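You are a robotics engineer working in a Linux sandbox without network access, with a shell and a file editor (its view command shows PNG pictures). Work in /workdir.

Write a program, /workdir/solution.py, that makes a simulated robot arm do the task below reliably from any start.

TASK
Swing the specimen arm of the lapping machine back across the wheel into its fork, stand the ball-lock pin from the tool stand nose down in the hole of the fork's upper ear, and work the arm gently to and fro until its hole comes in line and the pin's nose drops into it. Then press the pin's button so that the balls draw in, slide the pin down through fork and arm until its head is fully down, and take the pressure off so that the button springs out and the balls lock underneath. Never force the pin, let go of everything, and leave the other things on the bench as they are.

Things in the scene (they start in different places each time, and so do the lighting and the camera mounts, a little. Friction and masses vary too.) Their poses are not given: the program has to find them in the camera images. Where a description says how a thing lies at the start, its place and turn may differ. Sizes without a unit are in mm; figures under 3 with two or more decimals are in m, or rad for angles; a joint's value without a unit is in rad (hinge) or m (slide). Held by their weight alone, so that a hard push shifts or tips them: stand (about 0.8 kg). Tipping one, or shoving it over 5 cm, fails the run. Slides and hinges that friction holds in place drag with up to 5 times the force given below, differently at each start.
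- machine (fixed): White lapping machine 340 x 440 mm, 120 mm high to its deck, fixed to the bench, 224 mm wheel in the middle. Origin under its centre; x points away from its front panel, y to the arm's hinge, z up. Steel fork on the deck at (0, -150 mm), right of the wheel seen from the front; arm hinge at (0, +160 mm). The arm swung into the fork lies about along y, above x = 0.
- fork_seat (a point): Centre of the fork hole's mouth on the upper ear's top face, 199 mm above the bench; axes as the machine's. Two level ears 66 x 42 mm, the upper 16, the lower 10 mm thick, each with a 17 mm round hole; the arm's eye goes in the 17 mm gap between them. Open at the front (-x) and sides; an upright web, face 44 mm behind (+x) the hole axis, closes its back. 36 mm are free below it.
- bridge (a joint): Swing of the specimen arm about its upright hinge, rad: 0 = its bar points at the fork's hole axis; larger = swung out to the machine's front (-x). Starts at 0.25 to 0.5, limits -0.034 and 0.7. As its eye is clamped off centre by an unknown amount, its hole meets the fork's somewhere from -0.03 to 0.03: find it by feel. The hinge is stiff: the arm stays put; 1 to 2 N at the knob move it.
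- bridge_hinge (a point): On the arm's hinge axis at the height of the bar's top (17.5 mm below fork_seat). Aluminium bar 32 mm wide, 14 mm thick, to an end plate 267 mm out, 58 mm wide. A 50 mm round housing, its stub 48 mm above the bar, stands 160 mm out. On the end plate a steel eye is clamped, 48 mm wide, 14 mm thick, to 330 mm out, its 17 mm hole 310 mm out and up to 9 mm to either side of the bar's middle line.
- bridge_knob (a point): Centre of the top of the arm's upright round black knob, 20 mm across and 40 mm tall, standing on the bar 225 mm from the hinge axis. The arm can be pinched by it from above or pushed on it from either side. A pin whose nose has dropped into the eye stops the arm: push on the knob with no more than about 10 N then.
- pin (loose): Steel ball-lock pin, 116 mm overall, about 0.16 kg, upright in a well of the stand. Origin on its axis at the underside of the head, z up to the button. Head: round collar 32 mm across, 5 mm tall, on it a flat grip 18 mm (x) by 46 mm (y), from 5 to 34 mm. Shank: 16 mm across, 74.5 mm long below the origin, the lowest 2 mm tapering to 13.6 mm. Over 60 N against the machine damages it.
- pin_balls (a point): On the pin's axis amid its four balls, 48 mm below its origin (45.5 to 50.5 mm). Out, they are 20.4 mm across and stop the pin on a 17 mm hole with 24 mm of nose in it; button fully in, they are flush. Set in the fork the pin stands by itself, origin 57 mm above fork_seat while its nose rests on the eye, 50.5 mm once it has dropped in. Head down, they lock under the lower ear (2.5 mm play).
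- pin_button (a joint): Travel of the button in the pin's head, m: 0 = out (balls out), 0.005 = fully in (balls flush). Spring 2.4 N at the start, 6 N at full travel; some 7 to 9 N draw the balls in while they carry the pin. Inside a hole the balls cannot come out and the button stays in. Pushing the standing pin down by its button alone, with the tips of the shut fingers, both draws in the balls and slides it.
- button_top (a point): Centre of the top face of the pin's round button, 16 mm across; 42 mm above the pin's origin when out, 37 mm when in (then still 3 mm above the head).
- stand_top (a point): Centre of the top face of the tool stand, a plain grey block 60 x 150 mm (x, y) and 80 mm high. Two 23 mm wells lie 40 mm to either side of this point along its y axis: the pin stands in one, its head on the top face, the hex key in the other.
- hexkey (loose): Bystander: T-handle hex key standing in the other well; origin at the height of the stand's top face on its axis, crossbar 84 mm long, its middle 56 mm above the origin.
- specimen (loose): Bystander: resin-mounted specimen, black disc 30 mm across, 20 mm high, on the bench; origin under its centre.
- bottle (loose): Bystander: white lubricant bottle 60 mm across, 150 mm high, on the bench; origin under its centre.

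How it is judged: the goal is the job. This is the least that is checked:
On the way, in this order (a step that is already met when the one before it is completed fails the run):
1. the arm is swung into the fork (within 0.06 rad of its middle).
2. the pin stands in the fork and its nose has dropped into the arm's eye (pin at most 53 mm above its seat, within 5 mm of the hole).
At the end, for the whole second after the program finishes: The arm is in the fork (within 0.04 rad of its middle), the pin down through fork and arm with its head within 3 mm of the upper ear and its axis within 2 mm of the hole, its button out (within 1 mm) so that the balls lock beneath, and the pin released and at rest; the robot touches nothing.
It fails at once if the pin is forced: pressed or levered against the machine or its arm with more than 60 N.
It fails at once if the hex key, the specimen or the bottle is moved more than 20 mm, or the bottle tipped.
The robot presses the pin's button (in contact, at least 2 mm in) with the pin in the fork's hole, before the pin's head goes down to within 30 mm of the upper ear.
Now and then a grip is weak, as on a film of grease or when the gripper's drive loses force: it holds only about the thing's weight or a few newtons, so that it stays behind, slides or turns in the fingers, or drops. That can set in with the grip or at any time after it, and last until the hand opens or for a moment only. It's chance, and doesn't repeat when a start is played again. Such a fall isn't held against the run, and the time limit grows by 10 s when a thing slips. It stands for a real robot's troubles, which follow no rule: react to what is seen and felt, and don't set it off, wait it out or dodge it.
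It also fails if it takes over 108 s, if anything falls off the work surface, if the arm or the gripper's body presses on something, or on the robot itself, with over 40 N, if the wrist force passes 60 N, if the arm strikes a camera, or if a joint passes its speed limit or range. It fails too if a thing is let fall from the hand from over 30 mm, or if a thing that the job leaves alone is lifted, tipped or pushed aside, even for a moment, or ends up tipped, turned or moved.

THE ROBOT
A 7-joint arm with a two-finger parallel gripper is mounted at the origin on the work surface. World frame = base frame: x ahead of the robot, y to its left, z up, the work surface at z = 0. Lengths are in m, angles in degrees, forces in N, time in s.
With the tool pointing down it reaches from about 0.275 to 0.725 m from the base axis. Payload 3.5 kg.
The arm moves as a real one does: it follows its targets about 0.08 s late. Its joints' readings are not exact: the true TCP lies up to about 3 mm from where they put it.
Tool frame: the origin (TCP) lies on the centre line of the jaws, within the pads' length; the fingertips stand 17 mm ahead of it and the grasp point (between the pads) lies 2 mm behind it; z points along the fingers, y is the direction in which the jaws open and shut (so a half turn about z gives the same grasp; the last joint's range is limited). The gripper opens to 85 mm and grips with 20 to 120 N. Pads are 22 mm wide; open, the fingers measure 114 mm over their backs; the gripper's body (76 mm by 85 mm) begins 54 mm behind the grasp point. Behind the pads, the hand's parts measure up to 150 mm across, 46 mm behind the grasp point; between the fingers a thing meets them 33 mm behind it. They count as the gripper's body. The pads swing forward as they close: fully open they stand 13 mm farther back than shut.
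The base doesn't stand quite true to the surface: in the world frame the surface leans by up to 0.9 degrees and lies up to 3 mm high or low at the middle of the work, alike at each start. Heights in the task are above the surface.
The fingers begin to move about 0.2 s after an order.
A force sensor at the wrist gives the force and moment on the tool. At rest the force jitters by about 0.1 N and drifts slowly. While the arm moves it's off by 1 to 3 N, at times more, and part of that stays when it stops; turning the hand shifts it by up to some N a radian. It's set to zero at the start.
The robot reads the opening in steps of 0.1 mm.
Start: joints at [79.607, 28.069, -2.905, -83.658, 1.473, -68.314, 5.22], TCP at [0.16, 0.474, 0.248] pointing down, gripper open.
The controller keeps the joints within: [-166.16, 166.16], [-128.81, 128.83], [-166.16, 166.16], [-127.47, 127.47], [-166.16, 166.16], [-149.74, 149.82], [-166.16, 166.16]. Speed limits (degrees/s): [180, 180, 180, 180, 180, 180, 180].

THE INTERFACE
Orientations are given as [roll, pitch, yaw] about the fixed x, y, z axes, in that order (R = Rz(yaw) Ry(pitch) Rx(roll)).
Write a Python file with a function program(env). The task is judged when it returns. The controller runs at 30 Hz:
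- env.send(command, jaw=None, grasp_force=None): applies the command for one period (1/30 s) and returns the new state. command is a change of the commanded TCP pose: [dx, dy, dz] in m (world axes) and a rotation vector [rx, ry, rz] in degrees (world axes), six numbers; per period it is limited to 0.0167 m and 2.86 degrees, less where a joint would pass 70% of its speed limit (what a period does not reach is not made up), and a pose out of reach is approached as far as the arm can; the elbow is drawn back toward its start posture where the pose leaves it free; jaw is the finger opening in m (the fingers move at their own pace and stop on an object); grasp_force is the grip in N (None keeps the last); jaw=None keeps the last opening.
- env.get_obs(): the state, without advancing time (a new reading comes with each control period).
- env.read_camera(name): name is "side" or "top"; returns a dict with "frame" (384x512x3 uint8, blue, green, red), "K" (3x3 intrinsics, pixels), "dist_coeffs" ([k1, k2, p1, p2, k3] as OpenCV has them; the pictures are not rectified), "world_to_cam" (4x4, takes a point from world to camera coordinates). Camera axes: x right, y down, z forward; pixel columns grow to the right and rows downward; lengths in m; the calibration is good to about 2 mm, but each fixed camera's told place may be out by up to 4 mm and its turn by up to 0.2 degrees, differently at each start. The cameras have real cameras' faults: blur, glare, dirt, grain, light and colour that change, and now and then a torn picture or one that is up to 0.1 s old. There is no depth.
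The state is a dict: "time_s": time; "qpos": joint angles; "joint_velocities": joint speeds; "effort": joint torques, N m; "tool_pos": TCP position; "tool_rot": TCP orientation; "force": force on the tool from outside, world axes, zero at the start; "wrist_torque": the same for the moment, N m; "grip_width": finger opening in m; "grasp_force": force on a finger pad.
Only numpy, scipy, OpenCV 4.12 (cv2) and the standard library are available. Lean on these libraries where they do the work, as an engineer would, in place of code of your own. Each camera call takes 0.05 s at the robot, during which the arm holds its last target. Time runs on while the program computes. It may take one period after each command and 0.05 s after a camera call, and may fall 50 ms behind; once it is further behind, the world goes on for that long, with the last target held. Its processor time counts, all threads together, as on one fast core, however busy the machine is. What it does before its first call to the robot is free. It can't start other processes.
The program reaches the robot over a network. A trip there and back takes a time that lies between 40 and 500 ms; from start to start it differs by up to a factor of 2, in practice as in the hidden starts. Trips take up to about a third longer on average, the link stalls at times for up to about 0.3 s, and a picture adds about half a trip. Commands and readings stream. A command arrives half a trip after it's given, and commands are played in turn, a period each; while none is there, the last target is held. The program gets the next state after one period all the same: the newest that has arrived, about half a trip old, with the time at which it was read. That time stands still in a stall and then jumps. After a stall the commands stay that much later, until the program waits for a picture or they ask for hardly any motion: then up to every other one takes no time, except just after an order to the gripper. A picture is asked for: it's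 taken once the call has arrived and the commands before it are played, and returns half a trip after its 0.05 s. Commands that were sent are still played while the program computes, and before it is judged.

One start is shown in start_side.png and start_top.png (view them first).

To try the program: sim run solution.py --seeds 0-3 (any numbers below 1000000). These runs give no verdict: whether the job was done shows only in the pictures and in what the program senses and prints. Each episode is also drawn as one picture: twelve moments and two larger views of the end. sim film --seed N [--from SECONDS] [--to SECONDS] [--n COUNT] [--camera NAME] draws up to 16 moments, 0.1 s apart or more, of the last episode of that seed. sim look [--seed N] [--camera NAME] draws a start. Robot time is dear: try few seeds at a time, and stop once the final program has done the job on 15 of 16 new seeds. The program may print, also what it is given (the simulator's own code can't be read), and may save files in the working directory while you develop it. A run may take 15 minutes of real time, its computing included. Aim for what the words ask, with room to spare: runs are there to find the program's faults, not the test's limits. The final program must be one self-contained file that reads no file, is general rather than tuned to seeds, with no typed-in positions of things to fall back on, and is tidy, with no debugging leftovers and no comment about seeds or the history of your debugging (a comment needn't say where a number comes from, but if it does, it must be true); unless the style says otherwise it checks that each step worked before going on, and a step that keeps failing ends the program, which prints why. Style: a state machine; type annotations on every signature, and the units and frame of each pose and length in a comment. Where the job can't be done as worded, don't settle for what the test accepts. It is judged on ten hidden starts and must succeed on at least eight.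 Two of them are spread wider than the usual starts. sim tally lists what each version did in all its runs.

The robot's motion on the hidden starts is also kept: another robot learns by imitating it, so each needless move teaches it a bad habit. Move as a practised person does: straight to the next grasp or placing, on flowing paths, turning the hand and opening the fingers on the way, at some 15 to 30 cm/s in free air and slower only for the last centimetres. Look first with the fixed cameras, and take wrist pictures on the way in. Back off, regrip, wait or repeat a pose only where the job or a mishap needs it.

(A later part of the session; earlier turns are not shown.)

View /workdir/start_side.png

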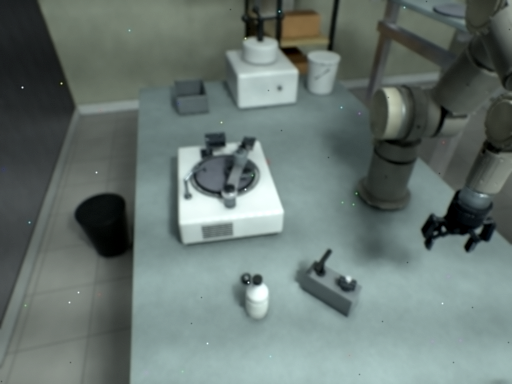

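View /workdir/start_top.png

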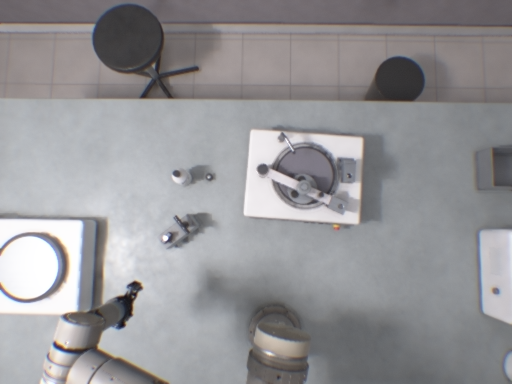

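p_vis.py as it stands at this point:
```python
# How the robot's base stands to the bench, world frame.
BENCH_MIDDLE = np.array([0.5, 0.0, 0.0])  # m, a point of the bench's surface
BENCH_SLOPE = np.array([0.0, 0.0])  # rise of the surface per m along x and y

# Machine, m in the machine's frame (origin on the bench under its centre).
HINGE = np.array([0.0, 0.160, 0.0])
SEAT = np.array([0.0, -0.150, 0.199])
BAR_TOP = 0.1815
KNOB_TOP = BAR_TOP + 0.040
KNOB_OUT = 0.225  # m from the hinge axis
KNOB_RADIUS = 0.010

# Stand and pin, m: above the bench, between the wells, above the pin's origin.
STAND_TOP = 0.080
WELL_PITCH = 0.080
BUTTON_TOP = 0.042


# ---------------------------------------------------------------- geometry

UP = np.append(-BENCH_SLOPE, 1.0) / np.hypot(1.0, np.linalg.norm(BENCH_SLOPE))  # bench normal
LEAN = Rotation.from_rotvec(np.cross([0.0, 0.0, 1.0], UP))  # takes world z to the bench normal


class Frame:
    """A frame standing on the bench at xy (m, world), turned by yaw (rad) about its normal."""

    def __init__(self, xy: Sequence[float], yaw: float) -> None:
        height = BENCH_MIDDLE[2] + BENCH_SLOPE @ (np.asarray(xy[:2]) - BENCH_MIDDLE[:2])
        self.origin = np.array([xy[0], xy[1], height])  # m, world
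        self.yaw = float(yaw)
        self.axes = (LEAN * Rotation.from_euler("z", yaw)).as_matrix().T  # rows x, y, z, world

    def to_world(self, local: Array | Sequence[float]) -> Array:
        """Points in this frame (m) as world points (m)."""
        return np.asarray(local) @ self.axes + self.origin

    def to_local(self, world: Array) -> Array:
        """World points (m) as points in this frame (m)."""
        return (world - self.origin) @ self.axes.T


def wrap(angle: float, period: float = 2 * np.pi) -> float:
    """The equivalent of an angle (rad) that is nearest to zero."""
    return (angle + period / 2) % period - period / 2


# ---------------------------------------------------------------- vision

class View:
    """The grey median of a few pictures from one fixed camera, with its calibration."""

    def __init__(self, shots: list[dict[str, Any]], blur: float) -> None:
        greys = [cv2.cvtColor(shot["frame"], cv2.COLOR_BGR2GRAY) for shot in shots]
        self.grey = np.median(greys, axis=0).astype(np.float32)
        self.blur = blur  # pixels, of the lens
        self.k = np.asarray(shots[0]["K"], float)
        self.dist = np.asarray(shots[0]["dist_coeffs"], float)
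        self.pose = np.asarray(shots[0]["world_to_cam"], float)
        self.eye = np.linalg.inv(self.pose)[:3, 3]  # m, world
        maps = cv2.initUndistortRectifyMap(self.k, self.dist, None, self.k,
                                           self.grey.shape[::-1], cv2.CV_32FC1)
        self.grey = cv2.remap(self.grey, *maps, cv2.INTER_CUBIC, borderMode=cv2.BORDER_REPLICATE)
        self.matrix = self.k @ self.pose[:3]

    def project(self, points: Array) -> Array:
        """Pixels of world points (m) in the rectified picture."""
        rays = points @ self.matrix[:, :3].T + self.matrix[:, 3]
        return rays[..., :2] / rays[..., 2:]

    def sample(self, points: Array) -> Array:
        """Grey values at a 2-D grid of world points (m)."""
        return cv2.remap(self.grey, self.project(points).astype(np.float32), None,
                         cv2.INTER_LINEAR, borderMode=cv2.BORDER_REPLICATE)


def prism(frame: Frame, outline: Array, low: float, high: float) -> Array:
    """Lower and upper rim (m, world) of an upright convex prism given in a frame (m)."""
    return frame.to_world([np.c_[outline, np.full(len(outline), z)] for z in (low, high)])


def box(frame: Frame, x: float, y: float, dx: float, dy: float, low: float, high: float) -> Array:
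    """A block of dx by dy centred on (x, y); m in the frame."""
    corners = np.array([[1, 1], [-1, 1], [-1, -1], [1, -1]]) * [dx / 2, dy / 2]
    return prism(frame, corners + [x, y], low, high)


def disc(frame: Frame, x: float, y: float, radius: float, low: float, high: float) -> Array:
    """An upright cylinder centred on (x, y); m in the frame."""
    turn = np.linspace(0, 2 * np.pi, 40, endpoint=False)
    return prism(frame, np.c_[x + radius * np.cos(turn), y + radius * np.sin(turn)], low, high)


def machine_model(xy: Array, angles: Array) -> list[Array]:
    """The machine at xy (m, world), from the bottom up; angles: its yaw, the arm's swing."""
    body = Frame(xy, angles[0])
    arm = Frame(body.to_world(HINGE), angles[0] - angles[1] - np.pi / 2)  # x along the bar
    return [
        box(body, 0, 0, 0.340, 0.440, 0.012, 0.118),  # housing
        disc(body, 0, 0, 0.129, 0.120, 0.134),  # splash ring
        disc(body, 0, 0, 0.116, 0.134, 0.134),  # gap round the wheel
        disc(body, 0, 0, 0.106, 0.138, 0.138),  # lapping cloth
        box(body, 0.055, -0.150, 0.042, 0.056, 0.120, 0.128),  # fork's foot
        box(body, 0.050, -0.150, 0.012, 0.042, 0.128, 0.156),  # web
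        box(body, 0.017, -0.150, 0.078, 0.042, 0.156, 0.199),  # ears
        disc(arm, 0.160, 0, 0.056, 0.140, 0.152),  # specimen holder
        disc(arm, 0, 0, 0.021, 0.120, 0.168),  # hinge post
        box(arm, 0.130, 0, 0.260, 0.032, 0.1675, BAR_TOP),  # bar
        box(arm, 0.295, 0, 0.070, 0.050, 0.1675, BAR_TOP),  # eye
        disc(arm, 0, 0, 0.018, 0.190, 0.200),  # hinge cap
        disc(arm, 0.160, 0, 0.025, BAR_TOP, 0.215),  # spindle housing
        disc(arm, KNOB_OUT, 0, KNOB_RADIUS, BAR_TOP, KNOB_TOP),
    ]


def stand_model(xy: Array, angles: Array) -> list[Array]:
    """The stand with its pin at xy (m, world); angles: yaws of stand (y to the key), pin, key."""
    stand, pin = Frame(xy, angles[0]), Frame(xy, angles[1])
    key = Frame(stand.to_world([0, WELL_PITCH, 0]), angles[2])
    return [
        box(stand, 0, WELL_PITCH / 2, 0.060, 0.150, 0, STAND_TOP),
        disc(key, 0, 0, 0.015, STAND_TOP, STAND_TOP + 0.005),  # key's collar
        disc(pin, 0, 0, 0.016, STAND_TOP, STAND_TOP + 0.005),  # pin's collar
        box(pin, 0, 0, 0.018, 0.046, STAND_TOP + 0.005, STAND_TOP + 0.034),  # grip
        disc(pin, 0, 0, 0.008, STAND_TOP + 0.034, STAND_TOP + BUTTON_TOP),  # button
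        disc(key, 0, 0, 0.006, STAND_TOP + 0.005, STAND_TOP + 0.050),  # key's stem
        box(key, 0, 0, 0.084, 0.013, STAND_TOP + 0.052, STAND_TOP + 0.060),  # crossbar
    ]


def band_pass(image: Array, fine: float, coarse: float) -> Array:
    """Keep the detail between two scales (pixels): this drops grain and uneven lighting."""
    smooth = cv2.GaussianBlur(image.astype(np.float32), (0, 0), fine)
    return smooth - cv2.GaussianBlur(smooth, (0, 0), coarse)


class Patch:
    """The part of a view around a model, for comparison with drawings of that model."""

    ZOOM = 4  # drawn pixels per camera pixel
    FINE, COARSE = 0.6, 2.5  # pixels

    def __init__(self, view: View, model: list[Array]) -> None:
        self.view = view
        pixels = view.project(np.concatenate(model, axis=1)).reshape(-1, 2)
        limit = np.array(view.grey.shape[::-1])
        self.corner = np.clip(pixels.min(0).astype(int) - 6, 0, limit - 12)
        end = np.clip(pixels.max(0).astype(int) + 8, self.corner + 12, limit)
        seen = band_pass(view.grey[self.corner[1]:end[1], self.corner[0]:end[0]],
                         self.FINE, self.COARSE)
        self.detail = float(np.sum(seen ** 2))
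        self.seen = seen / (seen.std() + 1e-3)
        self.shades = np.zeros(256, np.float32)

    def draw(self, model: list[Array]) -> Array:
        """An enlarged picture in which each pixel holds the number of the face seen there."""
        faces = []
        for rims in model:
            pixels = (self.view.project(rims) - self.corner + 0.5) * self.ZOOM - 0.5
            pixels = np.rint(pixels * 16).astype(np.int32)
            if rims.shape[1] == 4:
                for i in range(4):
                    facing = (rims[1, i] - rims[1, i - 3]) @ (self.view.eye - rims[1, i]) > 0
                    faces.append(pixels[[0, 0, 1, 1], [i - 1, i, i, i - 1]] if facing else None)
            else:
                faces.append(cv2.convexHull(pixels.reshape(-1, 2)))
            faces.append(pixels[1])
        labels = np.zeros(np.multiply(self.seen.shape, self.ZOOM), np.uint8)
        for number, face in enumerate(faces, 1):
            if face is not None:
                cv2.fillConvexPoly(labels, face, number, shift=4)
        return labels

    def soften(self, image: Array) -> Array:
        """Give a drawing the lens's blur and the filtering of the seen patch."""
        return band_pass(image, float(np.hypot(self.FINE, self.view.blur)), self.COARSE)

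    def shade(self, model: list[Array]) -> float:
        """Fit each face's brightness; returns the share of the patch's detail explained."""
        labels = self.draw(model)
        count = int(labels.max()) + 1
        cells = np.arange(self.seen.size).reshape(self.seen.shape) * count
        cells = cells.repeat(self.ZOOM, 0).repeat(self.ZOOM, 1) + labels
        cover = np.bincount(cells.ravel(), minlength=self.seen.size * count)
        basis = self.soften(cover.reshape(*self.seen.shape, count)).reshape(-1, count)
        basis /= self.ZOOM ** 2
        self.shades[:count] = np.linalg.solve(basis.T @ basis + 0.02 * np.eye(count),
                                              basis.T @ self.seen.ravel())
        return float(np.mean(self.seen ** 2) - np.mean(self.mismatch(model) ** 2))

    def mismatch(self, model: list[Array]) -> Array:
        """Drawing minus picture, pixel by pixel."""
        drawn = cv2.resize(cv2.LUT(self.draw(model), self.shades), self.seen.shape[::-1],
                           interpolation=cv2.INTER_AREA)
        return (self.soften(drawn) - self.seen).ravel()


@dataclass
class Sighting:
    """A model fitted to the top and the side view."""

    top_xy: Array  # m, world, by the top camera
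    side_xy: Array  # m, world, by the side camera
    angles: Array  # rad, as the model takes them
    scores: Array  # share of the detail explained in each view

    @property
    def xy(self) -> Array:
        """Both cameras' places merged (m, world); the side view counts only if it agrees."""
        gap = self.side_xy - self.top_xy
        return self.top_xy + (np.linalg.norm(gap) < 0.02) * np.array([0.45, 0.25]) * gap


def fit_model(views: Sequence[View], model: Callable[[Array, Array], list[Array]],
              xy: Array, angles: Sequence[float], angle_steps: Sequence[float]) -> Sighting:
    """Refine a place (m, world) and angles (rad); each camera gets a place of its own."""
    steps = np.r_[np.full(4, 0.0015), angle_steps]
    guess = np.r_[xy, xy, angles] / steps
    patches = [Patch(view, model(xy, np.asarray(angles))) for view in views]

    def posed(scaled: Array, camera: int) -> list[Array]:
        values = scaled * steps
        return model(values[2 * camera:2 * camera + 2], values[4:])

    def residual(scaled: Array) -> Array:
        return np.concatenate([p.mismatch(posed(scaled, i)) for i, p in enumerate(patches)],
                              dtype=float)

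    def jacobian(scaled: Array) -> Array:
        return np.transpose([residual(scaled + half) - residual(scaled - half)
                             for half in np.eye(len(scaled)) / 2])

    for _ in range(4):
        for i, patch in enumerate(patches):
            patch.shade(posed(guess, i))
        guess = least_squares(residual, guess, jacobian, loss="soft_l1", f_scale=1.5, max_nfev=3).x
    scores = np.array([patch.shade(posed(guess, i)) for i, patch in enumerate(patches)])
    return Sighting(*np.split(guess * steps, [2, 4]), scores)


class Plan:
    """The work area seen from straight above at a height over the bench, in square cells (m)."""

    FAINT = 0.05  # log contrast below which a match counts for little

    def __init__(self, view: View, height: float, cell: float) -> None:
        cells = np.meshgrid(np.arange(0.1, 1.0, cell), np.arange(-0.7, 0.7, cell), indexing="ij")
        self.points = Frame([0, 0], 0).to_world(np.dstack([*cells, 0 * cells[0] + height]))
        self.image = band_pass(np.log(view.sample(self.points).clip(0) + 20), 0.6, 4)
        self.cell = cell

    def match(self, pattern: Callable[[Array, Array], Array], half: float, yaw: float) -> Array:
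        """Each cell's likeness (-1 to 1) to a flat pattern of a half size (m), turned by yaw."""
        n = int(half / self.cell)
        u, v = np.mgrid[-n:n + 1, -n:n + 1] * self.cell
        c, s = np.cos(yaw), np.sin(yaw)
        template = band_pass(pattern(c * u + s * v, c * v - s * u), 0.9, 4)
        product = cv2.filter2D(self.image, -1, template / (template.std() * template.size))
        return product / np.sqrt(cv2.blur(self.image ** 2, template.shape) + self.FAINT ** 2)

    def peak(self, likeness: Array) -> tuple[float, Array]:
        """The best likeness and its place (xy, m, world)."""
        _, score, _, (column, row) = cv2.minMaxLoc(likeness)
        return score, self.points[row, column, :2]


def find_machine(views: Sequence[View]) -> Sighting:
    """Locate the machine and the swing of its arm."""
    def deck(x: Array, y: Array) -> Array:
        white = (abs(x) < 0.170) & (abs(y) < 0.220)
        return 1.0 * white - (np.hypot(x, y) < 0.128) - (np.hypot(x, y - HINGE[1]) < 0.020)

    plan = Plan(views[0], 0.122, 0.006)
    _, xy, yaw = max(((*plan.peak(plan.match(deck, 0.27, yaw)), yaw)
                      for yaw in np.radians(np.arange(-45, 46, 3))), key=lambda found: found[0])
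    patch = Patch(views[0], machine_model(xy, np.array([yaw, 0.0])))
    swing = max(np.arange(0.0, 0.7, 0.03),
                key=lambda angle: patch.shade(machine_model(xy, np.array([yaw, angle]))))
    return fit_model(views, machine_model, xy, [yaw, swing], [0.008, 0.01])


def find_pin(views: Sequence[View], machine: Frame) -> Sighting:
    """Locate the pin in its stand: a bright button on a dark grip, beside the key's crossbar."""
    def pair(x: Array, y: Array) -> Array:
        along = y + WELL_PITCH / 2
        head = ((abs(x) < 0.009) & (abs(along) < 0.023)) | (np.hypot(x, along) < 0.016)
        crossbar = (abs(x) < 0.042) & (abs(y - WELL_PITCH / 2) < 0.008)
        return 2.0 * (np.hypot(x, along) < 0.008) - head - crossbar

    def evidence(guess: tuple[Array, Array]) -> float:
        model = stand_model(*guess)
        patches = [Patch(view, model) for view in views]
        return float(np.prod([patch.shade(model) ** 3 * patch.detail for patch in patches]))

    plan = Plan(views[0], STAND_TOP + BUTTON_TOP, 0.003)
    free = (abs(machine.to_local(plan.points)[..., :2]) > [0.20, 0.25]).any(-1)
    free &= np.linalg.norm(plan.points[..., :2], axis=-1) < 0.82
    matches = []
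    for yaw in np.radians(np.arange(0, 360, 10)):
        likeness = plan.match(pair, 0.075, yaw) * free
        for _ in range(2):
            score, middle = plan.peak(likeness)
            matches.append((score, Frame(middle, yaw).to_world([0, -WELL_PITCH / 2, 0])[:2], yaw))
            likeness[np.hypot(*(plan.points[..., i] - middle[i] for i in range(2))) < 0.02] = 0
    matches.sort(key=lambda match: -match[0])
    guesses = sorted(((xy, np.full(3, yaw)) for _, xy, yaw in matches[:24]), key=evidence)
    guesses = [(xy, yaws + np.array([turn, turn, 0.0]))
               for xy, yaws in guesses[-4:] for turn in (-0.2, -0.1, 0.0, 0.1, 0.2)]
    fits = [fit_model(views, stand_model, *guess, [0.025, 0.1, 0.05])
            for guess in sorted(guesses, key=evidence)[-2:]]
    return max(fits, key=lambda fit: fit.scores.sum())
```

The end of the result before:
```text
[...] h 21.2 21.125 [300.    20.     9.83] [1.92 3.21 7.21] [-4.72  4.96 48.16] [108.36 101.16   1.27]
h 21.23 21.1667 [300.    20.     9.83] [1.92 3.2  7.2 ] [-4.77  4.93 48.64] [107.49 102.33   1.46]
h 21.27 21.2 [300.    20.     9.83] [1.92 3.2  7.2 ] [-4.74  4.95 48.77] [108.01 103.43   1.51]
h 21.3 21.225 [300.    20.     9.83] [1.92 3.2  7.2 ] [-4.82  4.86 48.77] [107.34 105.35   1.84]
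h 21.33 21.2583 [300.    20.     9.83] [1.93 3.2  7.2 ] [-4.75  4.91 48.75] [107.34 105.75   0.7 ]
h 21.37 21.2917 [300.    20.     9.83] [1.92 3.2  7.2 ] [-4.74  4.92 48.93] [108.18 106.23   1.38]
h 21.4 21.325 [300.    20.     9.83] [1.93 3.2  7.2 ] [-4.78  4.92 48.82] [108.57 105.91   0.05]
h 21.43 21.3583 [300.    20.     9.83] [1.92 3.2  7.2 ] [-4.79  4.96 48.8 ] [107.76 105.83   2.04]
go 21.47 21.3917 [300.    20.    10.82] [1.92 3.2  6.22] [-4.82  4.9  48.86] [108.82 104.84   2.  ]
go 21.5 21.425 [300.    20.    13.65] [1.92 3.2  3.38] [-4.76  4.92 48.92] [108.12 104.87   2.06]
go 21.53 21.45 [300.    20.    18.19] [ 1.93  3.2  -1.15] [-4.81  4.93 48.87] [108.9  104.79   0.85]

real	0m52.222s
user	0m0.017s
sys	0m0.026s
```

```bash
cd /workdir; python3 - <<'E'
import pickle,glob,numpy as np
np.set_printoptions(precision=2,suppress=True,linewidth=200)
L=pickle.load(open(sorted(glob.glob('/workdir/data/e1_*'))[0],'rb'))
K=[i for i in range(1,len(L)) if L[i][0]=='h' and L[i-1][0]=='dn']
H=[i for i in range(1,len(L)) if L[i][0]=='hold' and L[i-1][0]=='go']
for i in list(range(12))+list(range(H[3],H[3]+50,2))+list(range(K[3]-3,K[3]+12))+[K[0]-2,K[0]-1,K[2]-2,K[2]-1]:
    t,p,r,o=L[i];print(t,round((i+1)/30,2),o['time_s'],o['tool_pos']*1e3,(o['tool_pos']-p)*1e3,o['tool_rot'],o['force'],o['grip_width'])
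t=np.array([l[3]['time_s'] for l in L]);a=np.arange(1,len(t)+1)/30-t;print(np.percentile(a,[0,50,90,97,99,100]),(np.diff(t)==0).mean())
print([round(l[3]['grip_width']*1e3) for l in L[:45]])
E
cat > e2.py <<'E'
def program(env):
    for i in range(5):
        env.read_camera('top');o=env.get_obs();print(o['time_s'],o['tool_pos'],o['tool_rot'],o['force'])
    for i in range(15):
        o=env.send([0]*6)
        if i%2==0:print(o['time_s'],o['tool_pos'],o['tool_rot'],o['force'])
E
sim run e2.py --seeds 0
```

```text
go 0.03 0.0 [158.62 470.25 242.25] [ 0.11 -0.38  0.28] [180.     0.83  71.34] [0. 0. 0.] 0.085442
go 0.07 0.0 [158.62 470.25 242.25] [ 0.42 -1.45  1.08] [180.     0.83  71.34] [0. 0. 0.] 0.085442
go 0.1 0.0167 [158.6  470.23 242.21] [ 0.88 -3.11  2.27] [180.     0.83  71.34] [ 0.06 -0.28 -0.11] 0.085442
go 0.13 0.05 [158.65 470.23 242.25] [ 1.55 -5.24  3.9 ] [180.     0.83  71.33] [ 0.07 -0.17 -0.14] 0.085442
go 0.17 0.1 [158.74 470.27 242.38] [ 2.35 -7.7   5.9 ] [180.     0.81  71.33] [0.23 0.01 0.29] 0.085442
go 0.2 0.1333 [158.68 470.27 242.35] [  3.1  -10.45   7.93] [180.     0.82  71.33] [-0.23  0.07  0.17] 0.085442
go 0.23 0.1667 [158.63 470.24 242.26] [  3.89 -13.4   10.02] [180.     0.83  71.2 ] [-0.04  0.84  0.67] 0.085442
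go 0.27 0.2 [158.67 470.51 242.34] [  4.79 -16.09  12.32] [179.98   0.8   70.85] [ 0.33 -0.95  0.03] 0.085442
go 0.3 0.225 [158.76 471.48 242.5 ] [  5.73 -18.05  14.67] [179.97   0.69  70.48] [ 1.24 -1.33  0.08] 0.085442
go 0.33 0.2583 [158.78 473.7  242.49] [  6.54 -18.58  16.72] [179.94   0.47  69.85] [1.21 0.02 0.05] 0.085442
go 0.37 0.2833 [158.64 475.65 242.01] [  7.13 -19.13  18.11] [179.92   0.32  69.29] [ 1.   -0.38  1.41] 0.085442
go 0.4 0.3167 [158.16 478.33 240.65] [  7.26 -18.57  18.34] [179.9    0.19  68.44] [0.48 0.3  1.89] 0.08199100000000001
hold 33.7 33.6333 [ 500.14 -476.87   90.5 ] [ 0.14  3.13 48.5 ] [-179.81   -0.77   59.93] [1.   0.02 1.51] 0.0
hold 33.77 33.6917 [ 499.79 -476.22   71.71] [-0.21  3.78 29.71] [-179.71   -0.84   59.93] [0.88 2.95 1.5 ] 0.0
hold 33.83 33.7583 [ 499.48 -475.23   54.94] [-0.52  4.77 12.94] [-179.59   -0.95   59.91] [ 0.04  0.07 -3.25] 0.0
hold 33.9 33.8333 [ 499.14 -474.16   44.51] [-0.86  5.84  2.51] [-179.45   -1.07   59.89] [ 0.5   0.23 -2.44] 0.0
hold 33.97 33.8917 [ 499.63 -474.65   44.16] [-0.37  5.35  2.16] [-179.55   -1.03   59.88] [-0.2   0.01 -1.06] 0.0
hold 34.03 33.9667 [ 500.73 -476.35   47.05] [0.73 3.65 5.05] [-179.84   -0.86   59.91] [ 0.69 -0.72  0.61] 0.0
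hold 34.1 34.025 [ 500.94 -476.33   47.37] [0.94 3.67 5.37] [-179.87   -0.86   59.92] [ 0.3  -0.48 -0.45] 0.0
hold 34.17 34.0833 [ 501.26 -476.48   47.9 ] [1.26 3.52 5.9 ] [-179.93   -0.84   59.92] [ 0.25  0.   -0.04] 0.0
hold 34.23 34.15 [ 501.32 -476.6    48.05] [1.32 3.4  6.05] [-179.95   -0.82   59.93] [0.24 0.11 0.07] 0.0
hold 34.3 34.2167 [ 501.17 -476.74   47.97] [1.17 3.26 5.97] [-179.94   -0.8    59.92] [-0.09 -0.02 -0.02] 0.0
dn 34.37 34.2833 [ 501.21 -476.9    48.11] [1.21 3.1  6.28] [-179.95   -0.78   59.92] [-0.05 -0.08  0.35] 0.0
dn 34.43 34.3667 [ 501.18 -476.93   48.04] [1.18 3.07 6.54] [-179.95   -0.76   59.92] [ 0.02 -0.19  0.33] 0.0
dn 34.5 34.4333 [ 501.14 -477.06   48.09] [1.14 2.94 6.92] [-179.95   -0.75   59.92] [-0.1  -0.21  0.24] 0.0
dn 34.57 34.4917 [ 501.36 -477.03   48.11] [1.36 2.97 7.28] [-179.97   -0.75   59.93] [-0.13 -0.09  0.4 ] 0.0
dn 34.63 34.55 [ 501.78 -476.8    47.97] [1.78 3.2  7.47] [-179.99   -0.78   59.95] [0.18 0.26 0.43] 0.0
dn 34.7 34.6333 [ 502.31 -476.78   47.96] [2.31 3.22 7.8 ] [179.95  -0.79  59.97] [-0.05  0.08  0.94] 0.0
dn 34.77 34.6833 [ 502.45 -476.92   47.98] [2.45 3.08 8.15] [179.92  -0.78  59.97] [-0.05 -0.12  0.45] 0.0
dn 34.83 34.75 [ 502.67 -476.99   47.92] [2.67 3.01 8.42] [179.89  -0.78  59.97] [-0.25 -0.28  0.02] 0.0
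dn 34.9 34.825 [ 503.05 -477.03   47.95] [3.05 2.97 8.78] [179.84  -0.78  59.99] [ 0.08 -0.07  0.02] 0.0
dn 34.97 34.875 [ 503.19 -477.11   47.93] [3.19 2.89 9.1 ] [179.82  -0.78  59.99] [ 0.41 -0.17  0.01] 0.0
dn 35.03 34.9583 [ 503.36 -477.32   47.79] [3.36 2.68 9.29] [179.78  -0.77  59.98] [ 0.16 -0.24  0.53] 0.0
dn 35.1 35.025 [ 503.06 -477.36   47.11] [3.06 2.64 8.94] [179.81  -0.78  59.96] [-0.33 -0.91  0.31] 0.0
dn 35.17 35.0667 [ 502.7  -477.21   46.45] [2.7  2.79 8.62] [179.87  -0.79  59.96] [ 0.23 -0.04  0.15] 0.0
dn 35.23 35.1333 [ 502.29 -476.94   45.52] [2.29 3.06 8.02] [179.93  -0.81  59.95] [0.03 0.13 0.52] 0.0
dn 35.3 35.225 [ 502.1  -476.83   44.73] [2.1  3.17 7.56] [179.97  -0.82  59.95] [-0.42  0.07  0.6 ] 0.0
dn 39.5 39.4333 [ 502.05 -476.81   24.73] [2.05 3.19 8.56] [179.97  -0.83  59.94] [-0.02  0.3   0.47] 0.0
dn 39.53 39.4667 [ 502.05 -476.8    24.5 ] [2.05 3.2  8.5 ] [179.97  -0.83  59.94] [-0.03  0.7   2.81] 0.0
dn 39.57 39.5 [ 502.06 -476.83   24.5 ] [2.06 3.17 8.66] [179.97  -0.82  59.94] [-0.51  1.52  3.46] -0.0
h 39.6 39.5167 [ 502.06 -476.83   24.5 ] [2.06 3.17 8.67] [179.97  -0.82  59.94] [-0.33  1.38  2.85] -0.0
h 39.63 39.55 [ 502.07 -476.83   24.42] [2.07 3.17 8.59] [179.98  -0.81  59.95] [-0.65  2.26  8.11] -0.0
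h 39.67 39.5917 [ 502.09 -476.84   24.44] [2.09 3.16 8.61] [179.97  -0.81  59.95] [-0.99  2.73  6.84] -0.0
h 39.7 39.625 [ 502.09 -476.86   24.4 ] [2.09 3.14 8.57] [179.97  -0.81  59.95] [-1.12  3.7  10.67] -0.0
h 39.73 39.6583 [ 502.09 -476.86   24.4 ] [2.09 3.14 8.57] [179.97  -0.81  59.95] [-1.44  3.89 10.05] -0.0
h 39.77 39.6917 [ 502.1  -476.86   24.38] [2.1  3.14 8.55] [179.97  -0.81  59.95] [-1.83  4.27 12.52] -0.0
h 39.8 39.725 [ 502.1  -476.86   24.37] [2.1  3.14 8.54] [179.97  -0.81  59.95] [-2.19  4.72 12.94] -0.0
h 39.83 39.7583 [ 502.11 -476.87   24.36] [2.11 3.13 8.52] [179.97  -0.81  59.94] [-2.43  5.5  15.05] -0.0
h 39.87 39.7917 [ 502.11 -476.88   24.35] [2.11 3.12 8.51] [179.97  -0.81  59.93] [-2.58  5.92 15.72] -0.0
h 39.9 39.8333 [ 502.12 -476.88   24.33] [2.12 3.12 8.5 ] [179.97  -0.8   59.93] [-3.28  6.38 17.53] -0.0
h 39.93 39.85 [ 502.12 -476.88   24.33] [2.12 3.12 8.5 ] [179.97  -0.8   59.94] [-3.4   6.51 18.02] -0.0
h 39.97 39.85 [ 502.12 -476.88   24.33] [2.12 3.12 8.5 ] [179.97  -0.8   59.94] [-3.4   6.51 18.02] -0.0
dn 9.73 9.6583 [151.86 503.29  10.01] [1.86 3.29 7.34] [-180.     -0.82   59.94] [ 0.09 -0.02  0.55] 0.0
dn 9.77 9.6917 [151.88 503.29   9.88] [1.88 3.29 7.38] [-180.     -0.82   59.94] [-0.02 -0.04  3.94] -0.0
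dn 30.83 30.7583 [ 301.84 -496.73   24.01] [1.84 3.27 7.68] [-180.     -0.82   59.94] [-0.06  0.52 -0.03] 0.0
dn 30.87 30.7917 [ 301.85 -496.74   23.88] [1.85 3.26 7.71] [-180.     -0.82   59.94] [0.15 0.83 3.47] -0.0
[0.03 0.08 0.09 0.11 0.12 0.32] 0.025306122448979593
[85, 85, 85, 85, 85, 85, 85, 85, 85, 85, 85, 82, 75, 72, 71, 66, 59, 55, 50, 41, 37, 37, 32, 20, 16, 11, 5, 2, 1, 0, 0, 0, 0, 0, 0, 0, 0, 0, 0, 0, 0, 0, 0, 0, 0]
seed 0: ran (3.63 s)
  peaks (forces smoothed over 0.04 s; joint_speed as a share of its limit): {'wrist_N': 0.24, 'joint_speed': 0.0}
  printed:
    0.2333 [0.15870426 0.4702502  0.24232285] [179.99649285   0.81832966  71.32712369] [-0.26928749 -0.18997622 -0.00804297]
    0.575 [0.15869151 0.47024957 0.24232164] [179.99665902   0.81906403  71.32876669] [-0.18668765 -0.31550818 -0.13995205]
    0.8917 [0.1586848  0.47024986 0.24231125] [179.99684514   0.81993484  71.32933731] [-0.01275084 -0.37653278  0.06026189]
    1.2333 [0.15867976 0.47024821 0.24230383] [179.99697987   0.82089727  71.32958819] [ 0.02311371 -0.33148201 -0.07162246]
    1.575 [0.15867164 0.47025166 0.24230728] [179.99756159   0.82064606  71.33007042] [ 0.10719462 -0.23380943  0.097961  ]
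    1.6083 [0.15867499 0.47024722 0.24230229] [179.99713547   0.82123834  71.32952371] [ 0.10470605 -0.22133508  0.11125985]
    1.7083 [0.15868005 0.47024903 0.24230299] [179.99685504   0.82086132  71.32984428] [ 0.12857501 -0.23913544  0.07730702]
    1.775 [0.15867335 0.47024884 0.2423018 ] [179.99716294   0.82124021  71.33025084] [ 0.10278348 -0.12622585  0.12957615]
    1.825 [0.15867254 0.47024813 0.24230235] [179.99727945   0.82144226  71.33025036] [ 0.1451046  -0.25701304  0.06763496]
    1.875 [0.15867543 0.47025043 0.24230156] [179.99706103   0.82108467  71.33020115] [ 0.05733527 -0.22541066  0.02475579]
    1.9583 [0.15867162 0.47025192 0.24230354] [179.99740455   0.82088352  71.33043883] [ 0.1416398  -0.2810322   0.01681799]
    2.0333 [0.15867803 0.47024783 0.24230654] [179.99729047   0.82075624  71.32985421] [ 0.20058828 -0.18580286 -0.00035308]
    2.0917 [0.15867298 0.47024514 0.24230615] [179.99746829   0.82128514  71.32983477] [ 0.17234903 -0.28214852 -0.06032315]
seed 0 drawn, picture: /workdir/pics/film_27_0.png
1 run
```

```bash
cd /workdir; python3 - <<'E'
s=open('p_vis.py').read()
for a,b in [("np.array([0.5, 0.0, 0.0])","np.array([0.5, 0.0, 0.0012])"),("BENCH_SLOPE = np.array([0.0, 0.0])","BENCH_SLOPE = np.array([0.0046, -0.0133])"),
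("# How the robot's base stands to the bench, world frame.","# How the robot's base stands to the bench (alike at each start), measured by touch; world frame."),
("0.340, 0.440, 0.012, 0.118","0.335, 0.437, 0.024, 0.117"),("0.129, 0.120, 0.134","0.128, 0.120, 0.130"),("0.116, 0.134, 0.134","0.111, 0.130, 0.130"),("0.106, 0.138, 0.138","0.106, 0.132, 0.132"),
("0.055, -0.150, 0.042, 0.056, 0.120, 0.128","0.053, -0.150, 0.050, 0.060, 0.120, 0.128"),("0.017, -0.150, 0.078","0.0165, -0.150, 0.077"),("0.056, 0.140, 0.152","0.056, 0.140, 0.154"),("0.021, 0.120, 0.168","0.023, 0.120, 0.168"),("0.018, 0.190, 0.200","0.019, 0.186, 0.191"),("BAR_TOP, 0.215","BAR_TOP, 0.219"),
("0.018, 0.046, STAND","0.016, 0.045, STAND"),("0.084, 0.013, STAND_TOP + 0.052","0.084, 0.012, STAND_TOP + 0.054"),
("        self.grey = np.median(greys, axis=0).astype(np.float32)\n","        grey = np.median(greys, axis=0).astype(np.float32)\n"),
("self.grey.shape[::-1], cv2.CV_32FC1","grey.shape[::-1], cv2.CV_32FC1"),("cv2.remap(self.grey, *maps","cv2.remap(grey, *maps"),
]:
    assert a in s,a; s=s.replace(a,b)
a=s.index("    guesses = [(xy, yaws + np")
s=s[:a]+'''    guesses = [(xy, yaws + np.array([turn, turn, 0.0]))
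               for xy, yaws in guesses[-3:] for turn in (-0.2, -0.1, 0.0, 0.1, 0.2)]
    steps = [0.025, 0.1, 0.05]
    first = fit_model(views, stand_model, *max(guesses, key=evidence), steps)

    # With the pin placed, try the stand in every direction against one and the same patch.
    places = (first.top_xy, first.side_xy)
    turns = [np.full(3, yaw) for yaw in first.angles[0] + np.radians(np.arange(0, 360, 7.5))]
    around = [Patch(view, [part for yaws in turns[::6] for part in stand_model(xy, yaws)])
              for view, xy in zip(views, places)]
    best = max(turns, key=lambda yaws: sum(patch.shade(stand_model(xy, yaws))
                                           for patch, xy in zip(around, places)))
    if abs(wrap(best[0] - first.angles[0])) < 0.05:
        return first
    return fit_model(views, stand_model, np.mean(places, axis=0), best, steps)


'''
open('p_vis.py','w').write(s)
E
sed -i 's/,1\.1)/,1.25)/;s/,\.7)/,.75)/' tv.py; python3 tv.py
cat > p_arm.py <<'E'
# ---------------------------------------------------------------- the robot

PERIOD = 1 / 30  # s
START_TARGET = np.array([0.1605, 0.4735, 0.2483])  # m, world: the controller's first TCP target
TIP = 0.017  # m, fingertips ahead of the TCP
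ACCELERATION = 0.6  # m/s^2
BRAKING = 5.0  # 1/s, speed per distance left: joints that overshoot stick off target
FREE_SPEED = 0.28  # m/s
DOWN = Rotation.from_euler("x", np.pi)


class Failure(Exception):
    """A step cannot be completed."""


class Robot:
    """Streams TCP targets, the tool square to the bench, and keeps the recent readings."""

    def __init__(self, env: Any) -> None:
        self.env = env
        self.obs = env.get_obs()
        self.target = START_TARGET.copy()  # m, world
        self.yaw = float(np.radians(self.obs["tool_rot"][2]))  # rad, of the tool's x axis
        self.rotation = Rotation.from_euler("z", self.yaw) * DOWN
        self.speed = 0.0  # m/s, of the target
        self.stale = 0  # periods since the last new reading
        self.jaw: float | None = None  # m, ordered opening
        self.grip: float | None = None  # N, ordered grip
        self.forces: deque[Array] = deque([np.zeros(3)], maxlen=30)  # N, world

    @property
    def position(self) -> Array:
        """The TCP as read (m, world)."""
        return np.asarray(self.obs["tool_pos"])

    @property
    def width(self) -> float:
        """The finger opening as read (m)."""
        return float(self.obs["grip_width"])

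    def force(self, count: int = 1) -> Array:
        """Median of the last readings of the force on the tool (N, world)."""
        return np.median(list(self.forces)[-count:], axis=0)

    def look(self, count: int) -> list[View]:
        """The top and the side view, each from a number of pictures."""
        views = [View([self.env.read_camera(name) for _ in range(count)], blur)
                 for name, blur in (("top", 0.75), ("side", 1.25))]
        self.speed = 0.0
        return views

    def step(self, target: Array, yaw: float | None = None) -> None:
        """Command a TCP position (m, world) and yaw (rad) for one period."""
        self.yaw = self.yaw if yaw is None else yaw
        rotation = LEAN * Rotation.from_euler("z", self.yaw) * DOWN
        change = np.r_[target - self.target, (rotation * self.rotation.inv()).as_rotvec(degrees=True)]
        obs = self.env.send(change, jaw=self.jaw, grasp_force=self.grip)
        self.stale = self.stale + 1 if obs["time_s"] == self.obs["time_s"] else 0
        self.speed = float(np.linalg.norm(change[:3])) / PERIOD
        self.obs, self.target, self.rotation = obs, np.array(target), rotation
        if not self.stale:
            self.forces.append(np.asarray(obs["force"]))

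    def hold(self, seconds: float, until: Callable[[], bool] = lambda: False) -> bool:
        """Stay put until a condition holds (True) or the time is up (False)."""
        for _ in range(round(seconds / PERIOD)):
            self.step(self.target)
            if until():
                return True
        return False

    def move(self, points: Sequence[Array], yaw: float | None = None, speed: float = FREE_SPEED,
             end_speed: float = 0.01, turn_in: tuple[float, float] = (0.0, 0.8),
             until: Callable[[], bool] = lambda: False) -> bool:
        """Sweep past points (m, world) to the last one, rounding the corners.

        The hand turns to yaw (rad) over the share turn_in of the way. Returns True if the
        condition ended the move early.
        """
        corners = [self.target, *points]
        degree = min(2, len(points))
        knots = np.pad(np.linspace(0, 1, len(corners) - degree + 1), degree, mode="edge")
        path = BSpline(knots, corners, degree)(np.linspace(0, 1, 300))
        legs = np.diff(path, axis=0)
        lengths = np.linalg.norm(legs, axis=1) + 1e-9
        along = np.r_[0, np.cumsum(lengths)]
        bend = np.linalg.norm(np.gradient(legs / lengths[:, None], axis=0), axis=1) / lengths
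        limit = np.minimum(speed ** 2, ACCELERATION / (bend + 1e-6)).clip(0.01 ** 2)
        first_yaw, turn = self.yaw, 0.0 if yaw is None else yaw - self.yaw
        done, pace = 0.0, self.speed
        while done < along[-1]:
            ahead = along[1:] - done
            allowed = np.sqrt((limit + 2 * ACCELERATION * ahead)[ahead > 0].min())
            pace = min(pace + ACCELERATION * PERIOD, allowed, speed, end_speed + BRAKING * ahead[-1],
                       np.sqrt(end_speed ** 2 + 2 * ACCELERATION * ahead[-1]))
            done = min(done + pace * PERIOD, along[-1])
            share = np.interp(done / along[-1], turn_in, (0, 1))
            self.step(np.array([np.interp(done, along, axis) for axis in path.T]),
                      first_yaw + turn * share ** 2 * (3 - 2 * share))
            if until():
                return True
        return False

    def creep(self, direction: Array, distance: float, speed: float,
              until: Callable[[], bool]) -> bool:
        """Feel along a direction (world) for up to a distance (m), pausing while no readings come."""
        while distance > 0:
            stride = 0.0 if self.stale >= 2 else min(speed * PERIOD, distance)
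            self.step(self.target + stride * direction)
            distance -= stride
            if until():
                return True
        return False

    def pinch(self, grip: float) -> float:
        """Close the fingers with a force (N) until they stop; returns their opening (m)."""
        self.jaw, self.grip = 0.0, grip
        widths = [self.width]

        def stopped() -> bool:
            if not self.stale:
                widths.append(self.width)
            return len(widths) > 5 and widths[-1] < widths[0] - 0.002 and np.ptp(widths[-5:]) < 0.0003

        self.hold(2.0, stopped)
        return self.width

    def release(self, opening: float) -> None:
        """Open the fingers (m) and wait until they are well clear of what they held."""
        self.jaw = opening
        clear = (self.width + opening) / 2
        if not self.hold(2.0, lambda: self.width > clear - 0.001):
            raise Failure("the fingers do not open")


E
cat > p_exp.py <<'E'
import pickle,time
class Rec:
    def __init__(s,e): s.e=e;s.L=[];s.tag='';s.cams=[]
    def get_obs(s): return s.e.get_obs()
    def read_camera(s,n):
        c=s.e.read_camera(n);s.cams.append((n,c));return c
    def send(s,c,**k):
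        o=s.e.send(c,**k);s.L.append((s.tag,(s.L[-1][1] if s.L else START_TARGET)+c[:3],o));return o
def program(env):
    env=Rec(env);I={}
    try: exp(env,I)
    finally:
        n='/workdir/data/r_%d.pkl'%(time.time()*1e6);print('LOG',n);pickle.dump((env.L,I,env.cams),open(n,'wb'))
def exp(env,I):
    r=Robot(env);v=r.look(3);m=find_machine(v);M=Frame(m.xy,m.angles[0]);p=find_pin(v,M)
    I.update(m=vars(m),p=vars(p),M=(M.origin,M.axes))
    KZ=BAR_TOP+.02+TIP
    def knob(a,lead=0,z=KZ): return M.to_world(HINGE+[-KNOB_OUT*np.sin(a)+lead*np.cos(a),-KNOB_OUT*np.cos(a)-lead*np.sin(a),z])
    a0=m.angles[1];Y=M.yaw+np.pi/2;X=M.axes[0];MY=M.axes[1]
    env.tag='go';r.jaw=.036;r.grip=60
    r.move([r.target+[.12,-.12,.05],knob(a0,0,.31),knob(a0,0,.26),knob(a0)],Y-a0,end_speed=.04)
    env.tag='swing';lead=r.width/2-.01
    r.move([knob(a,lead) for a in np.linspace(a0,-.034+.008/.225,8)],Y,speed=.12,end_speed=.005)
    env.tag='stop';r.creep(X,.002,.005,lambda:False);f=r.force(5)
    r.creep(X,.014,.005,lambda:(f-r.force())@X>3);r.hold(.6)
    print('stop',(M.to_local(r.position)-M.to_local(knob(-.034,r.width/2-.01)))*1e3,f,r.force(),r.width)
    env.tag='go';P=Frame(p.xy,p.angles[1]);G=.025;g=P.to_world([0,0,.08+G]);py=np.pi/2+wrap(P.yaw,np.pi)
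    r.jaw=.04
    r.move([r.target-X*.008,r.target-X*.008+UP*.03,r.target-X*.008+UP*.09,g+UP*.2,g+UP*.06,g],py,turn_in=(.15,.75))
    env.tag='pinch';print('w',r.pinch(60),r.force(3));r.hold(.3)
    env.tag='lift';N=.0745+G
    def at(x,y,z):return M.to_world(SEAT+[x,y,z+N])
    r.move([g+UP*.07,g+UP*.1,g+UP*.29,at(-.045,0,.09),at(-.045,0,.01),at(-.045,0,-.007),at(-.039,0,-.007)],Y,turn_in=(.15,.75),end_speed=.004)
    env.tag='tx';r.creep(X,.002,.004,lambda:False);f=r.force(5);r.creep(X,.016,.004,lambda:(f-r.force())@X>1.2)
    x=M.to_local(r.position)[0]+.030;r.hold(.3);env.tag='go'
    r.move([at(-.04,0,-.007),at(-.04,0,.015),at(x,-.045,.015),at(x,-.045,-.007),at(x,-.039,-.007)],end_speed=.004)
    env.tag='ty';r.creep(MY,.002,.004,lambda:False);f=r.force(5);r.creep(MY,.018,.004,lambda:(f-r.force())@MY>1.2)
    y=M.to_local(r.position)[1]+.15+.029;r.hold(.3);print('hole',x*1e3,y*1e3);env.tag='go'
    r.move([at(x,-.038,-.007),at(x,-.038,.02),at(x,y,.02),at(x,y,.01),at(x,y,.003)],end_speed=.003)
    env.tag='ins';f=r.force(5);c=lambda:(r.force()-f)@UP>3
    h=r.creep(-UP,.007,.003,c) or r.creep(-UP,.01,.01,c) or r.creep(-UP,.012,.002,c);r.hold(.3)
    print('ins',(M.to_local(r.position)-SEAT-[0,0,N])*1e3,r.force()-f)
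    if M.to_local(r.position)[2]-SEAT[2]-N>-.01:return
    env.tag='rel';r.release(.04);env.tag='go'
    k=knob(-.034,x)
    r.move([r.target+UP*.045,knob(-.034,x,.33),knob(-.034,x,.26),k])
    env.tag='pk';print('w',r.pinch(20))
    env.tag='sweep';f=r.force(5);r.creep(-X,.016,.003,lambda:(r.force())@X>12);r.hold(.4)
    env.tag='back';r.creep(X,.005,.003,lambda:(r.force())@X<-8);r.hold(.4)
E
cat > run.sh <<'E'
sim run $1 --seeds $2 > log; python3 - <<'P'
import re,os
t=open('log').read()
for b in re.split(r'(?m)^(?=seed \d+:)',t):
    m=re.match(r'seed (\d+):.*?LOG (\S+)',b,re.S)
    if m and os.path.exists(m[2]): os.rename(m[2],f'data/L{m[1]}.pkl')
print(re.sub(r'(?m)^\s*LOG.*\n','',t))
P
E
cat > pl.py <<'E'
import pickle,sys,numpy as np
np.set_printoptions(formatter={'float':'{:7.2f}'.format},linewidth=200)
L,I,_=pickle.load(open(f'/workdir/data/L{sys.argv[1]}.pkl','rb'));O,A=I['M'];n=int(sys.argv[3]) if len(sys.argv)>3 else 2
lo,hi=(map(float,sys.argv[4:6]) if len(sys.argv)>4 else (0,999))
for i,(t,p,o) in enumerate(L):
    if (t in sys.argv[2].split(',') or sys.argv[2]=='all') and i%n==0 and lo<o['time_s']<hi: print(t[:6],'%.2f'%o['time_s'],A@(o['tool_pos']-O)*1e3,A@(p-o['tool_pos'])*1e3,A@o['force'],A@o['wrist_torque']*100,'%.1f %.0f'%(o['grip_width']*1e3,o['grasp_force']))
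E
cat p_head.py p_vis.py p_arm.py p_exp.py > exp.py; bash run.sh exp.py 3,23,10
```

```text
0 [ 0.607 -0.114] [ 5.6 -8.2] [0.133 0.322] [0.732 0.555] | [0.468 0.202] [ 6.6 -4.1] [344.  13.  -3.] [0.729 0.685] 0.9 1.0
1 [ 0.653 -0.095] [-3.5  0.4] [-0.146  0.444] [0.687 0.635] | [0.526 0.355] [-3.8 -0.6] [171. -22.   1.] [0.564 0.705] 0.9 1.1
2 [ 0.663 -0.068] [0.7 3.5] [-0.125  0.401] [0.73  0.691] | [0.365 0.441] [2.1 2.1] [205.   6.   5.] [0.617 0.891] 0.9 1.0
3 [ 0.496 -0.076] [-0.7 -0.2] [0.023 0.279] [0.687 0.594] | [0.379 0.313] [0.4 3.7] [19.  2.  5.] [0.696 0.838] 0.8 1.1
4 [0.558 0.017] [ 1.1 -2.9] [-0.129  0.398] [0.693 0.592] | [0.507 0.464] [-2.1 -3.1] [191.  14.  15.] [0.812 0.739] 0.9 1.3
5 [ 0.591 -0.141] [2.8 2. ] [-0.067  0.26 ] [0.68  0.501] | [0.509 0.232] [1.  0.3] [182.  18.   1.] [0.614 0.614] 0.8 0.9
6 [ 0.578 -0.09 ] [1.5 3.6] [-0.039  0.49 ] [0.686 0.612] | [0.423 0.345] [2.2 3.9] [188.  16. -10.] [0.747 0.832] 0.8 1.1
7 [ 0.568 -0.185] [0.8 0. ] [-0.083  0.332] [0.709 0.538] | [0.421 0.246] [-0.2  2. ] [332.  -5.   9.] [0.675 0.634] 0.9 0.9
8 [ 0.687 -0.012] [-0.9 -2.7] [0.085 0.463] [0.706 0.549] | [0.403 0.273] [-1.4 -1.3] [167. -15.   3.] [0.689 0.771] 0.8 1.0
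9 [0.527 0.01 ] [0.4 6.1] [0.082 0.428] [0.562 0.476] | [0.458 0.335] [-1.5  1.8] [ 1. 13.  9.] [0.556 0.579] 0.8 0.9
10 [ 0.64  -0.161] [-0.1  4.9] [-0.106  0.371] [0.712 0.621] | [0.412 0.253] [-0.8  3.8] [30. 10.  8.] [0.737 0.755] 0.8 0.9
11 [ 0.659 -0.107] [ 6.8 -2.8] [-0.14   0.282] [0.511 0.551] | [0.444 0.3  ] [ 8.  -2.4] [160.  -5.  -1.] [0.62  0.744] 0.8 1.0
12 [ 0.501 -0.147] [ 3.1 -9.2] [-0.097  0.337] [0.594 0.538] | [0.528 0.393] [ 1.7 -3.6] [202.  -9.  15.] [0.618 0.532] 0.9 1.2
13 [ 0.63  -0.172] [-7.3 -8.3] [-0.072  0.268] [0.677 0.664] | [0.475 0.406] [-7. -8.] [200.  -6. -13.] [0.615 0.916] 0.8 1.0
14 [0.67  0.007] [ 4.1 -4.5] [0.11  0.416] [0.549 0.452] | [0.561 0.439] [ 5.1 -2.6] [203.  11.   6.] [0.559 0.498] 0.9 1.2
15 [ 0.54  -0.103] [-1.2 -0.2] [-0.135  0.395] [0.631 0.596] | [0.416 0.409] [0.2 0.2] [181.  17.  -9.] [0.684 0.825] 0.8 0.9
16 [ 0.676 -0.001] [ 8.2 -0.3] [-0.047  0.404] [0.685 0.43 ] | [0.36  0.431] [7.7 1.6] [207.   6. -10.] [0.734 0.789] 0.6 1.0
17 [ 0.543 -0.067] [ 5.6 -9.8] [-0.04  0.3 ] [0.692 0.598] | [0.419 0.499] [ 6.1 -7.6] [180.  28.   7.] [0.527 0.625] 0.9 1.1
18 [ 0.673 -0.114] [-0.2  6.1] [-0.126  0.487] [0.58  0.515] | [0.45  0.467] [0.8 2.6] [173.  15.   6.] [0.824 0.837] 0.8 0.9
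19 [0.673 0.023] [ 0.1 -3.2] [-0.13  0.32] [0.721 0.527] | [0.373 0.291] [ 1.  -0.5] [204.   3.  -0.] [0.767 0.82 ] 0.8 0.9
20 [ 0.604 -0.049] [ 4.1 -0.2] [0.006 0.355] [0.726 0.563] | [0.365 0.359] [ 4.5 -2.1] [171.   2. -17.] [0.623 0.738] 0.7 1.0
21 [ 0.623 -0.107] [-5.3 -1.3] [-0.125  0.414] [0.604 0.478] | [0.379 0.412] [-3.  -2.8] [194. -11. -10.] [0.717 0.634] 0.8 1.0
22 [ 0.63  -0.023] [0.5 0.5] [0.046 0.37 ] [0.687 0.551] | [0.517 0.36 ] [-1.3  0.7] [161.  -8. -13.] [0.689 0.522] 0.9 1.0
23 [ 0.688 -0.083] [ 1.8 -1.4] [-0.116  0.409] [0.585 0.579] | [0.54  0.385] [ 0.4 -1.5] [ 9. -3.  7.] [0.751 0.793] 0.9 1.0
[ 1.167 -1.168] [3.541 4.425]
[ 1.111 -0.733] [3.651 3.19 ]
[ 0.056 -0.435] [1.331 2.306]
seed 3: ran (44.12 s, 1.53 s of it while the program computed)
  peaks (forces smoothed over 0.04 s; joint_speed as a share of its limit): {'wrist_N': 18.9, 'joint_speed': 0.26}
  printed:
    stop [-0.68318229 -0.62577293 -0.17502439] [-3.48256087 -2.01431769 -3.20177742] [-13.11430754  -0.05950119   9.39226353] 0.036057
    w 0.017017 [-0.76677518  0.37144316  1.53136515]
    hole -0.8707710769182802 0.3361786598538342
    ins [ -0.78389821   0.16537997 -17.44947862] [-0.52686425  0.93811352  8.91506754]
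    w 0.019159000000000002
seed 23: ran (30.47 s, 1.59 s of it while the program computed)
  peaks (forces smoothed over 0.04 s; joint_speed as a share of its limit): {'wrist_N': 24.24, 'joint_speed': 0.72}
  printed:
    stop [-0.29511947 -0.49532584 -0.23106593] [-4.07114676 -1.46371694 -2.98124588] [-21.09062404   4.2644328    3.45256551] 0.036057
    w 0.016898 [-1.08259306  1.03931914  2.50436717]
    hole -1.1023995946725338 0.06180630935470957
    ins [-8.72999283  9.21727258  0.24020571] [-1.44672791  0.5628304  11.27351565]
seed 10: ran (33.21 s, 1.68 s of it while the program computed)
  peaks (forces smoothed over 0.04 s; joint_speed as a share of its limit): {'wrist_N': 18.25, 'joint_speed': 0.72}
  printed:
    stop [ 2.09997084 -0.51570084 -0.20498134] [-3.16835426 -1.87137882 -2.6140835 ] [-13.80755089   3.02087186   1.97438554] 0.036057
    w 0.017017 [-2.02070274 -1.42490556  4.93379911]
    hole 2.8939073372520956 -1.7996952627787575
    ins [-3.45409603  6.04370435 -0.06059439] [-2.17663643  1.16961194 11.97710218]
seed 3 drawn, picture: /workdir/pics/film_30_3.png
seed 10 drawn, picture: /workdir/pics/film_30_10.png
seed 23 drawn, picture: /workdir/pics/film_30_23.png
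3 run
```

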